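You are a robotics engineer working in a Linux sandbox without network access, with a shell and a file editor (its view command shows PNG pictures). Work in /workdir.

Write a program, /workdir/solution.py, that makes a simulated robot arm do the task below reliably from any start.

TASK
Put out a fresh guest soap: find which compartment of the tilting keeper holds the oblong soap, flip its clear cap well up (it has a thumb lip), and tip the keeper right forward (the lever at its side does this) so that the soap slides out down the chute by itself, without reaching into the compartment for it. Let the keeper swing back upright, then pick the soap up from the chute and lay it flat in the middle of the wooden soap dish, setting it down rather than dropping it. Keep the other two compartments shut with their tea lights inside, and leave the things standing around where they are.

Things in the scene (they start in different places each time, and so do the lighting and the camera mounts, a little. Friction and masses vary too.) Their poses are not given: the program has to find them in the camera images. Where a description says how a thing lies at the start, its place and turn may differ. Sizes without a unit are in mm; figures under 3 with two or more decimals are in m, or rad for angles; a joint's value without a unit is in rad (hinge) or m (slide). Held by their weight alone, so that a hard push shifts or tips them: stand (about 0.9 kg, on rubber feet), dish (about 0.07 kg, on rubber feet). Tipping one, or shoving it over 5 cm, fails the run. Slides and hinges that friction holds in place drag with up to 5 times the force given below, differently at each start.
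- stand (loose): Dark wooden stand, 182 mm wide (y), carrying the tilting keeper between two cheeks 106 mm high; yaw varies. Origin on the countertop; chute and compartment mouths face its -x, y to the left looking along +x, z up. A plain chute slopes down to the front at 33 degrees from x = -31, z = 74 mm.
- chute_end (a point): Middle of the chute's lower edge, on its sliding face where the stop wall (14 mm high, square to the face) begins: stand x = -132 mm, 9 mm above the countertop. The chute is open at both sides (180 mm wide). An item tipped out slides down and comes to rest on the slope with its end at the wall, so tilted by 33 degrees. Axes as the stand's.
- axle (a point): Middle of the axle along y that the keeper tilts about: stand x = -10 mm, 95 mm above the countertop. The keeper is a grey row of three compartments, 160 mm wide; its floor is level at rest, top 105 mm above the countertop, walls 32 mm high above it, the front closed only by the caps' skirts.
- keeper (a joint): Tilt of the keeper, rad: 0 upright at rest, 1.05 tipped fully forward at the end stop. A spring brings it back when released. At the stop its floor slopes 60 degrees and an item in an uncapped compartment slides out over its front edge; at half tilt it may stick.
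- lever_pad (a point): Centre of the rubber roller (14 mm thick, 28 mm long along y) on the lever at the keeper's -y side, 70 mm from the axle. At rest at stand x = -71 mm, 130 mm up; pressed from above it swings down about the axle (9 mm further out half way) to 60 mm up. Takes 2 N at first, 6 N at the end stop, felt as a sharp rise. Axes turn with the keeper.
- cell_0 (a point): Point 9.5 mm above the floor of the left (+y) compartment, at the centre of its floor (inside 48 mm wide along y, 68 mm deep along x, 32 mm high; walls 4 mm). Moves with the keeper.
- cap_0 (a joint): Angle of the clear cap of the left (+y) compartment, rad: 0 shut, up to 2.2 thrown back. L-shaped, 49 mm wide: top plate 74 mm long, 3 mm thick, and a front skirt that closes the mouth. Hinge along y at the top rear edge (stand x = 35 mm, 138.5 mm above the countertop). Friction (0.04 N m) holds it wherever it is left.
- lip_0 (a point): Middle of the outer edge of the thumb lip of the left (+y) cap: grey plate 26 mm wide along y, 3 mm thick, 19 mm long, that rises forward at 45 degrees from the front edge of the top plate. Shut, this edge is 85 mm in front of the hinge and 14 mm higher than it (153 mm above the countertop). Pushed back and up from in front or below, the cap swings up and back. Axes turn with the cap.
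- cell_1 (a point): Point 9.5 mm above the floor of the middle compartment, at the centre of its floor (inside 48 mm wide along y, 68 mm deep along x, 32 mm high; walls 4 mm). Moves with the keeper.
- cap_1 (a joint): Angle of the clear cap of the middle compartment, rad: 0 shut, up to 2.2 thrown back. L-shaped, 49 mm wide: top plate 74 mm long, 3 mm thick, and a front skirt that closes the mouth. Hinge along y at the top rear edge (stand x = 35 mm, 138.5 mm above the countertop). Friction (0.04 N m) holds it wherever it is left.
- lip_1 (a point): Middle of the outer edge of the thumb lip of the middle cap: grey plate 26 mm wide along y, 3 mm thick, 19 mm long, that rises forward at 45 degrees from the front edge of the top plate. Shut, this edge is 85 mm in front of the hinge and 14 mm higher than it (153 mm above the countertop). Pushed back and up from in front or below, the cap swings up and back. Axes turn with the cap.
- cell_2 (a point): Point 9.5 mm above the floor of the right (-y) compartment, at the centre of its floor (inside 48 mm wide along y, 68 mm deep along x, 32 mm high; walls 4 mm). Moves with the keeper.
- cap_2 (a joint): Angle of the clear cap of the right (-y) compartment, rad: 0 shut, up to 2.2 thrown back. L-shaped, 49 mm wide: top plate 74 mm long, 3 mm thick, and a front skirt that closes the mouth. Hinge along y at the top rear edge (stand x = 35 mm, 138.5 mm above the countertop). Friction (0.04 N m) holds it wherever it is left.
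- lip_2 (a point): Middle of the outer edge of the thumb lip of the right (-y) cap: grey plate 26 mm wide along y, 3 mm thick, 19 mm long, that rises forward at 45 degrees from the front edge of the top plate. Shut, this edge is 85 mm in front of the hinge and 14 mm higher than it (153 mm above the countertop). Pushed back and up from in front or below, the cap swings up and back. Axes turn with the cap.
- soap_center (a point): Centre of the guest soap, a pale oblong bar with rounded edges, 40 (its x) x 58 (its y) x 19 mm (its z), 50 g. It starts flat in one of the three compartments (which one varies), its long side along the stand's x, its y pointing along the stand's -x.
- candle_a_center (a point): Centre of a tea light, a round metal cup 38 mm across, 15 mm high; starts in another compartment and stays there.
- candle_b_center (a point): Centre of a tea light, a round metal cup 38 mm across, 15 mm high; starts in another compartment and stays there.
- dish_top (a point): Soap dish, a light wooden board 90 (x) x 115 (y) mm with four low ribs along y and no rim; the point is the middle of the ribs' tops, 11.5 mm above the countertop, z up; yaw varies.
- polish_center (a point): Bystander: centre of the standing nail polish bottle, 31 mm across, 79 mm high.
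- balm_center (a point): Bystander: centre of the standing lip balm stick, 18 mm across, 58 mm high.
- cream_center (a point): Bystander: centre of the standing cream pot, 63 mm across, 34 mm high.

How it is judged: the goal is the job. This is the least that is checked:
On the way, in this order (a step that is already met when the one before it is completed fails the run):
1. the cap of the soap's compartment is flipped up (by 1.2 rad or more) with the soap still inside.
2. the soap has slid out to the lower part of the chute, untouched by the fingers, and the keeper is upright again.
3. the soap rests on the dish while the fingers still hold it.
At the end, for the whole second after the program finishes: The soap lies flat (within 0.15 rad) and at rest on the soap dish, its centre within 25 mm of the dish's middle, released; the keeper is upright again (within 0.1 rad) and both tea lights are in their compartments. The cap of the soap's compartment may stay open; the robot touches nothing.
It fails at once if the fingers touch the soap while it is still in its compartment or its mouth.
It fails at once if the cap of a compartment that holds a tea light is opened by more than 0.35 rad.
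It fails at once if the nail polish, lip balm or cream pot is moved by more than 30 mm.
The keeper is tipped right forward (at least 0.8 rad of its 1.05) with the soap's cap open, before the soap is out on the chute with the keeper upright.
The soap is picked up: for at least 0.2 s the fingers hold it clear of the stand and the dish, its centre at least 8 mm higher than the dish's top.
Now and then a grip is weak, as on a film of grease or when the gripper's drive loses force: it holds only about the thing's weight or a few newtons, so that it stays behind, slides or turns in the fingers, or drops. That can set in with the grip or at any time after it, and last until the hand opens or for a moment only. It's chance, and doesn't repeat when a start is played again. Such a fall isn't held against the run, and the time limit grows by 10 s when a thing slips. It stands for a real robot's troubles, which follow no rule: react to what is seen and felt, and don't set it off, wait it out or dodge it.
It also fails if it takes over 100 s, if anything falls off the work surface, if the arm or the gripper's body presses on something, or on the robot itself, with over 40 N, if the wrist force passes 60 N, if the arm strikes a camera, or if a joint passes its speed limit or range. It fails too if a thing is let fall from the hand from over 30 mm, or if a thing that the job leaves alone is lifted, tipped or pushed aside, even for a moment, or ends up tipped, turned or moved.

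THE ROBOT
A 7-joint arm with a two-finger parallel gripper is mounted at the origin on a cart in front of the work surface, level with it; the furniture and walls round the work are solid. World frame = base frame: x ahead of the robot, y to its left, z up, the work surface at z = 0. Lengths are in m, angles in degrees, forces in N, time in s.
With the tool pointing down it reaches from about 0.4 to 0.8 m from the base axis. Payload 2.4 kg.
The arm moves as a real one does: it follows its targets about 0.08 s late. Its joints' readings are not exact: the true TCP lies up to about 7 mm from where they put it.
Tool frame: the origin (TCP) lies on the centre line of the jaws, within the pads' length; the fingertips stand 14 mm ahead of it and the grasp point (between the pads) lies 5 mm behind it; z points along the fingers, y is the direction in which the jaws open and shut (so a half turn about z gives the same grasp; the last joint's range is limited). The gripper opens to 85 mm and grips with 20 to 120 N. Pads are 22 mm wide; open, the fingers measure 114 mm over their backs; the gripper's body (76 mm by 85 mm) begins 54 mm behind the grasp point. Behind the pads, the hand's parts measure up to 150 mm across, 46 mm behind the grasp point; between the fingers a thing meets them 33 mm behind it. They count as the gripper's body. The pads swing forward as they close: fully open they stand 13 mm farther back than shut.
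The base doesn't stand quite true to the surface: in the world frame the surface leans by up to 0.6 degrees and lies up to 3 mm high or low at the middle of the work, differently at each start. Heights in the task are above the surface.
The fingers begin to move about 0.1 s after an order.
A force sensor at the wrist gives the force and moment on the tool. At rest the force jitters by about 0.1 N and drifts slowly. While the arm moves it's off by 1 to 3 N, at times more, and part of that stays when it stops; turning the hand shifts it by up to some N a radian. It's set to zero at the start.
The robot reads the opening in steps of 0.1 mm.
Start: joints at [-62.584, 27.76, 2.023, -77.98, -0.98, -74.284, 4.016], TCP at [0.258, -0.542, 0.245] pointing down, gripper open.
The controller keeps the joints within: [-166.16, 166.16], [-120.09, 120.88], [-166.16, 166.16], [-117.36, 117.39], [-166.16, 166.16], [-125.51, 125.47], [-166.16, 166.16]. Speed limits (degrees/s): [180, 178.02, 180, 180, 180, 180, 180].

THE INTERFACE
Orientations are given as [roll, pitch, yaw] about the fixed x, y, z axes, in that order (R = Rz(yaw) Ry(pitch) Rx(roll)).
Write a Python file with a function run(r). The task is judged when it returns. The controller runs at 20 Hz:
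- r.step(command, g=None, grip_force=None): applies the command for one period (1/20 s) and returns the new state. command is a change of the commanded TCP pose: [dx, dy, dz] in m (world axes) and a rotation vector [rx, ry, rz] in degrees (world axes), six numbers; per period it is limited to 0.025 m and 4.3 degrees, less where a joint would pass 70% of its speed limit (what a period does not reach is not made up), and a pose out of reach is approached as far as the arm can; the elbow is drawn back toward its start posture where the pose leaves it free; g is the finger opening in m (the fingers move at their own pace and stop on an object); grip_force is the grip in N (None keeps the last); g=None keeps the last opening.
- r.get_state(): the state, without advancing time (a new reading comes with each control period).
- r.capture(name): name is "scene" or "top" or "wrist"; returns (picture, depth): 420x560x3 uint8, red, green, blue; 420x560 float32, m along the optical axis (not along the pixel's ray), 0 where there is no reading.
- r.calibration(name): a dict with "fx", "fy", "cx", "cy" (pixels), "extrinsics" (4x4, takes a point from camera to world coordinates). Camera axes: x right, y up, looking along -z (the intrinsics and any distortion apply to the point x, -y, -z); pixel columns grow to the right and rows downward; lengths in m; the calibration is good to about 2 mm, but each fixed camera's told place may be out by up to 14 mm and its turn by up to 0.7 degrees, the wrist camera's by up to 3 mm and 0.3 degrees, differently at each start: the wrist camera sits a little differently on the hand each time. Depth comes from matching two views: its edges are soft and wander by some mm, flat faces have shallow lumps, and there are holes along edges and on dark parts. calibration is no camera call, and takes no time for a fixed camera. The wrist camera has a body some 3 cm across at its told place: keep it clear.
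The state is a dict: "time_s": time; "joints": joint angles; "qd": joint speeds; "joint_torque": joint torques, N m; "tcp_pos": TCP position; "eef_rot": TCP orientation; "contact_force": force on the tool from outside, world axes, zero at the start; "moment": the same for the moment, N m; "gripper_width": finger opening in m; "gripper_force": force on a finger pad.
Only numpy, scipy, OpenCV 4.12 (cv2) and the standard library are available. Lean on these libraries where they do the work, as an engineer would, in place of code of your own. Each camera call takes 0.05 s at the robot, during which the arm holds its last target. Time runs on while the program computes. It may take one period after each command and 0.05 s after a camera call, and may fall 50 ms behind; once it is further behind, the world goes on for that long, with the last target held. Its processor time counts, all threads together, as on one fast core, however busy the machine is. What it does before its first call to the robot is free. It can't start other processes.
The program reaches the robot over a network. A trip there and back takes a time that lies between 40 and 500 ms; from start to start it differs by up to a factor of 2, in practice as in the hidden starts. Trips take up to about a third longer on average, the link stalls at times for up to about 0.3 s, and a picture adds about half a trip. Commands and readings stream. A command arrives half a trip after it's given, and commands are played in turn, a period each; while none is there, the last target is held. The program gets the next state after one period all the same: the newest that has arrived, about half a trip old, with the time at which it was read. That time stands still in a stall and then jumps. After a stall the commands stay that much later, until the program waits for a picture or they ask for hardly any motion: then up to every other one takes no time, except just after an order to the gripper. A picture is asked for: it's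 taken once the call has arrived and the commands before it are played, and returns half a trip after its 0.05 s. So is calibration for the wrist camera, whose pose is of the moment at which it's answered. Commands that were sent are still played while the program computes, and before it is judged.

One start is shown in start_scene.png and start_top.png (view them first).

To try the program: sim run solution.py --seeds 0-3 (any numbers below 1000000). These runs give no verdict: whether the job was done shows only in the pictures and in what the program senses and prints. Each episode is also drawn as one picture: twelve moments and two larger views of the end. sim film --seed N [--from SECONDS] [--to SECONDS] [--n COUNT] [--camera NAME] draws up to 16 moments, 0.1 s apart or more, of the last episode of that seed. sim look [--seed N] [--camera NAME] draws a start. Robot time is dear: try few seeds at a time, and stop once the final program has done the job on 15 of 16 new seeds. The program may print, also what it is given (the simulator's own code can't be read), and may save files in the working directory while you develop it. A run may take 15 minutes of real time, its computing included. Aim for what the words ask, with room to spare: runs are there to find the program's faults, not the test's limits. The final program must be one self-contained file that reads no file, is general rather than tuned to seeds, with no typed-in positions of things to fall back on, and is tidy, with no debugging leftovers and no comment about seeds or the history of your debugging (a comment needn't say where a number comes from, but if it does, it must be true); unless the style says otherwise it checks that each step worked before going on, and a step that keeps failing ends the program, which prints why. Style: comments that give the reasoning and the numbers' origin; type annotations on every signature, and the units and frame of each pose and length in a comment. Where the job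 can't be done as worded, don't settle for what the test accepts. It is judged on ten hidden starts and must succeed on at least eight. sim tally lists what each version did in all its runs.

View /workdir/start_scene.png

View /workdir/start_top.png

```bash
cd /workdir; ls -la; sim --help; sim run --help; sim film --help; sim look --help; python3 -c "import matplotlib; print('mpl')"; nproc
```

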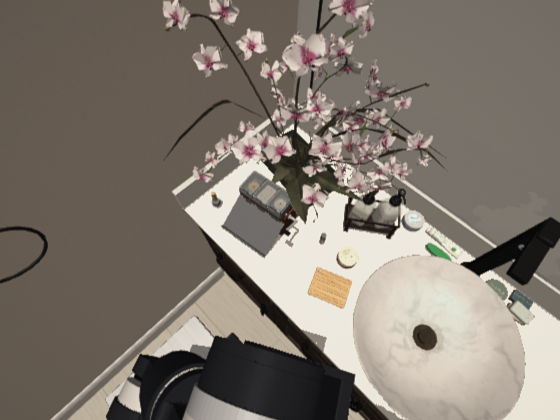

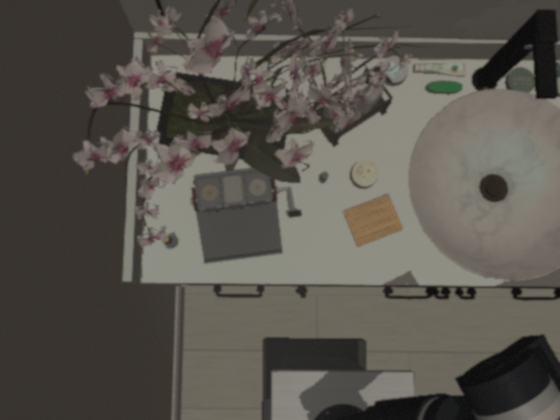

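```text
total 568
drwxr-xr-x  3 agent agent   4096 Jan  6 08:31 .
drwxr-xr-x 23 root  root    4096 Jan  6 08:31 ..
drwxr-xr-x  2 agent agent   4096 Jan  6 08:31 pics
-rw-r--r--  1 agent agent 290393 Jan  1  1970 start_scene.png
-rw-r--r--  1 agent agent 276855 Jan  1  1970 start_top.png
usage: sim [-h] {run,look,film,tally} ...

positional arguments:
  {run,look,film,tally}

options:
  -h, --help            show this help message and exit
usage: sim run [-h] [--seeds SEEDS] [--film] program

positional arguments:
  program

options:
  -h, --help     show this help message and exit
  --seeds SEEDS
  --film
usage: sim film [-h] [--seed SEED] [--from START] [--to STOP] [--n N]
                [--camera CAMERA]

options:
  -h, --help       show this help message and exit
  --seed SEED
  --from START
  --to STOP
  --n N
  --camera CAMERA
usage: sim look [-h] [--seed SEED] [--camera CAMERA]

options:
  -h, --help       show this help message and exit
  --seed SEED
  --camera CAMERA
4
Traceback (most recent call last):
  File "<string>", line 1, in <module>
    import matplotlib; print('mpl')
    ^^^^^^^^^^^^^^^^^
ModuleNotFoundError: No module named 'matplotlib'
```

```bash
cd /workdir; mkdir -p dev; cat > dev/p0.py <<'E'
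import numpy as np, pickle, time
def run(r):
    s=r.get_state(); print(s)
    d={}
    for n in ("scene","top","wrist"):
        im,de=r.capture(n); c=r.calibration(n); d[n]=(im,de,c); print(n,c, r.get_state()['time_s'])
    pickle.dump(d,open(f"/workdir/dev/d0_{int(time.time()*1000)}.pkl","wb"))
E
sim run dev/p0.py --seeds 0-3; ls dev pics; sim look --seed 1; sim look --seed 2 --camera wrist
```

```text
seed 0: ran (2.96 s)
  peaks (forces smoothed over 0.04 s; joint_speed as a share of its limit): {'wrist_N': 0.03, 'joint_speed': 0.0}
  printed:
    {'time_s': 0.0, 'joints': array([-62.58384065,  27.81796189,   2.02673348, -78.02898758,
            -0.97448968, -74.28451133,   4.01661098]), 'qd': array([-0.14125688, -0.05674749, -0.11515909,  0.02375412,  0.06151144,
            0.15890832,  0.00918849]), 'joint_torque': array([-1.36974630e-01, -3.48455352e+01, -1.57216935e+00,  1.42722805e+01,
           -6.37573724e-01,  1.75118538e-02,  2.80602301e-02]), 'tcp_pos': array([ 0.25804967, -0.54122937,  0.24430779]), 'eef_rot': array([-1.79999847e+02,  1.14740276e-01, -6.45070062e+01]), 'contact_force': array([0., 0., 0.]), 'moment': array([-0.00405777, -0.00262471, -0.00610352]), 'gripper_force': 0.0, 'gripper_width': 0.085384}
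    scene {'fx': 308.64850499562914, 'fy': 308.64850499562914, 'cx': 280.43435594865196, 'cy': 211.0656924166238, 'extrinsics': array([[ 0.73067535,  0.61665378, -0.29300452,  0.22474064],
           [-0.68216661,  0.6420685 , -0.34985248, -0.16035385],
           [-0.02760889,  0.45550648,  0.88980424,  0.93607007],
           [ 0.        ,  0.        ,  0.        ,  1.        ]])} 0.3167
    top {'fx': 624.8118209282403, 'fy': 624.8118209282403, 'cx': 271.06937991333695, 'cy': 193.6590705668866, 'extrinsics': array([[-0.00307489,  0.98720563, -0.15942268,  0.31841206],
           [-0.99998731, -0.00367162, -0.00344866,  0.18563643],
           [-0.00398987,  0.15941006,  0.98720439,  1.41913509],
           [ 0.        ,  0.        ,  0.        ,  1.        ]])} 0.8083
    wrist {'fx': 337.21648338834245, 'fy': 337.21648338834245, 'cx': 278.02945223429276, 'cy': 210.91712183413318, 'extrinsics': array([[-9.02058863e-01,  4.12901311e-01,  1.25707263e-01,
             3.09061568e-01],
           [-4.31612899e-01, -8.63178930e-01, -2.61977939e-01,
            -5.98350856e-01],
           [ 3.36826427e-04, -2.90576398e-01,  9.56851735e-01,
             3.72714934e-01],
           [ 0.00000000e+00,  0.00000000e+00,  0.00000000e+00,
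             1.00000000e+00]])} 1.5167
seed 1: ran (3.45 s)
  peaks (forces smoothed over 0.04 s; joint_speed as a share of its limit): {'wrist_N': 0.02, 'joint_speed': 0.0}
  printed:
    {'time_s': 0.0, 'joints': array([-62.58514352,  27.76095517,   2.02619151, -78.02927088,
            -0.97464043, -74.28413717,   4.01638533]), 'qd': array([-0.11297071, -0.01527046,  0.14862736,  0.12527343,  0.09374362,
            0.13372944,  0.07587824]), 'joint_torque': array([ 2.27147343e-01, -3.89831904e+01, -1.40262077e+00,  1.43092023e+01,
           -5.89842496e-01,  2.78276172e-02,  2.75906410e-02]), 'tcp_pos': array([ 0.25804233, -0.54125749,  0.24490264]), 'eef_rot': array([-1.79998323e+02,  5.76565161e-02, -6.45085150e+01]), 'contact_force': array([0., 0., 0.]), 'moment': array([ 0.00602302, -0.01378039,  0.00407707]), 'gripper_force': 0.0, 'gripper_width': 0.085384}
    scene {'fx': 308.64850499562914, 'fy': 308.64850499562914, 'cx': 280.43435594865196, 'cy': 211.0656924166238, 'extrinsics': array([[ 0.73336334,  0.60519475, -0.30970555,  0.25192125],
           [-0.67976922,  0.64635131, -0.34661764, -0.13390723],
           [-0.00959259,  0.46472497,  0.88540312,  0.93244491],
           [ 0.        ,  0.        ,  0.        ,  1.        ]])} 0.4
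    top {'fx': 624.8118209282403, 'fy': 624.8118209282403, 'cx': 271.06937991333695, 'cy': 193.6590705668866, 'extrinsics': array([[-1.88609412e-02,  9.91621076e-01, -1.27796346e-01,
             3.19691160e-01],
           [-9.99822002e-01, -1.87674804e-02,  1.93553904e-03,
             1.86634209e-01],
           [-4.79094119e-04,  1.27810105e-01,  9.91798542e-01,
             1.40703625e+00],
           [ 0.00000000e+00,  0.00000000e+00,  0.00000000e+00,
             1.00000000e+00]])} 0.975
    wrist {'fx': 337.21648338834245, 'fy': 337.21648338834245, 'cx': 278.02945223429276, 'cy': 210.91712183413318, 'extrinsics': array([[-9.02072089e-01,  4.13008962e-01,  1.25257911e-01,
             3.08993109e-01],
           [-4.31585276e-01, -8.63453286e-01, -2.61117929e-01,
            -5.98264454e-01],
           [ 3.10310147e-04, -2.89606666e-01,  9.57145696e-01,
             3.73399013e-01],
           [ 0.00000000e+00,  0.00000000e+00,  0.00000000e+00,
             1.00000000e+00]])} 1.9667
seed 2: ran (3.43 s)
  peaks (forces smoothed over 0.04 s; joint_speed as a share of its limit): {'wrist_N': 0.05, 'joint_speed': 0.0}
  printed:
    {'time_s': 0.0, 'joints': array([-62.58325788,  27.76096348,   2.02673295, -78.02917876,
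            -0.97452651, -74.28418372,   4.01646569]), 'qd': array([ 0.08204644,  0.04146595,  0.07561333, -0.07743452,  0.04154911,
           -0.00955255,  0.00938511]), 'joint_torque': array([-2.26960018e-01, -3.89414749e+01, -1.63404210e+00,  1.42845140e+01,
           -6.34618828e-01,  2.22810720e-02, -4.89118317e-03]), 'tcp_pos': array([ 0.25806573, -0.54124742,  0.24490267]), 'eef_rot': array([-1.79997959e+02,  5.76354188e-02, -6.45062627e+01]), 'contact_force': array([0., 0., 0.]), 'moment': array([ 0.00151688,  0.00791364, -0.00431007]), 'gripper_force': 0.0, 'gripper_width': 0.085384}
    scene {'fx': 308.64850499562914, 'fy': 308.64850499562914, 'cx': 280.43435594865196, 'cy': 211.0656924166238, 'extrinsics': array([[ 0.73943967,  0.59883653, -0.30760979,  0.21570291],
           [-0.67318607,  0.65292635, -0.34714219, -0.15547404],
           [-0.00703489,  0.46376934,  0.88592805,  0.93246405],
           [ 0.        ,  0.        ,  0.        ,  1.        ]])} 0.4
    top {'fx': 624.8118209282403, 'fy': 624.8118209282403, 'cx': 271.06937991333695, 'cy': 193.6590705668866, 'extrinsics': array([[-0.03034169,  0.98647673, -0.16106843,  0.29879518],
           [-0.99940273, -0.03260756, -0.01144251,  0.1645033 ],
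           [-0.01653982,  0.16062504,  0.98687691,  1.44230586],
           [ 0.        ,  0.        ,  0.        ,  1.        ]])} 0.9583
    wrist {'fx': 337.21648338834245, 'fy': 337.21648338834245, 'cx': 278.02945223429276, 'cy': 210.91712183413318, 'extrinsics': array([[-9.02056197e-01,  4.13042308e-01,  1.25262404e-01,
             3.09015396e-01],
           [-4.31618496e-01, -8.63436557e-01, -2.61118336e-01,
            -5.98251513e-01],
           [ 3.03218143e-04, -2.89608984e-01,  9.57144997e-01,
             3.73399764e-01],
           [ 0.00000000e+00,  0.00000000e+00,  0.00000000e+00,
             1.00000000e+00]])} 1.95
seed 3: ran (2.63 s)
  peaks (forces smoothed over 0.04 s; joint_speed as a share of its limit): {'wrist_N': 0.02, 'joint_speed': 0.0}
  printed:
    {'time_s': 0.0, 'joints': array([-62.58281505,  27.81842464,   2.02689527, -78.02890332,
            -0.97419565, -74.28404707,   4.01649407]), 'qd': array([ 0.00927339,  0.07355838, -0.03975057, -0.05851807, -0.00873853,
           -0.10398427,  0.0062748 ]), 'joint_torque': array([-3.34185078e-01, -3.50617789e+01, -1.72711536e+00,  1.42019888e+01,
           -6.44317649e-01,  2.14605705e-02,  3.39253646e-02]), 'tcp_pos': array([ 0.25806348, -0.54122596,  0.24430316]), 'eef_rot': array([-1.79999467e+02,  1.14677739e-01, -6.45058015e+01]), 'contact_force': array([0., 0., 0.]), 'moment': array([-0.00400858, -0.00557265, -0.00852155]), 'gripper_force': 0.0, 'gripper_width': 0.085384}
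    scene {'fx': 308.64850499562914, 'fy': 308.64850499562914, 'cx': 280.43435594865196, 'cy': 211.0656924166238, 'extrinsics': array([[ 0.77970968,  0.54436568, -0.30938459,  0.22020002],
           [-0.6257338 ,  0.69525833, -0.35365671, -0.13820867],
           [ 0.02258364,  0.46934195,  0.88272765,  0.93456752],
           [ 0.        ,  0.        ,  0.        ,  1.        ]])} 0.2583
    top {'fx': 624.8118209282403, 'fy': 624.8118209282403, 'cx': 271.06937991333695, 'cy': 193.6590705668866, 'extrinsics': array([[-1.20601974e-02,  9.88181392e-01, -1.52813901e-01,
             3.01413735e-01],
           [-9.99922767e-01, -1.23773023e-02, -1.12394088e-03,
             1.70456170e-01],
           [-3.00208131e-03,  1.52788543e-01,  9.88254344e-01,
             1.43213832e+00],
           [ 0.00000000e+00,  0.00000000e+00,  0.00000000e+00,
             1.00000000e+00]])} 0.625
    wrist {'fx': 337.21648338834245, 'fy': 337.21648338834245, 'cx': 278.02945223429276, 'cy': 210.91712183413318, 'extrinsics': array([[-9.02050285e-01,  4.12919624e-01,  1.25708664e-01,
             3.09074666e-01],
           [-4.31630831e-01, -8.63169769e-01, -2.61978579e-01,
            -5.98346092e-01],
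           [ 3.31822185e-04, -2.90577587e-01,  9.56851376e-01,
             3.72711991e-01],
           [ 0.00000000e+00,  0.00000000e+00,  0.00000000e+00,
             1.00000000e+00]])} 1.225
4 run
dev:
d0_1799224395323.pkl
d0_1799224395906.pkl
d0_1799224396269.pkl
d0_1799224396514.pkl
p0.py

pics:
picture: /workdir/pics/look_1.png
picture: /workdir/pics/look_2.png
```

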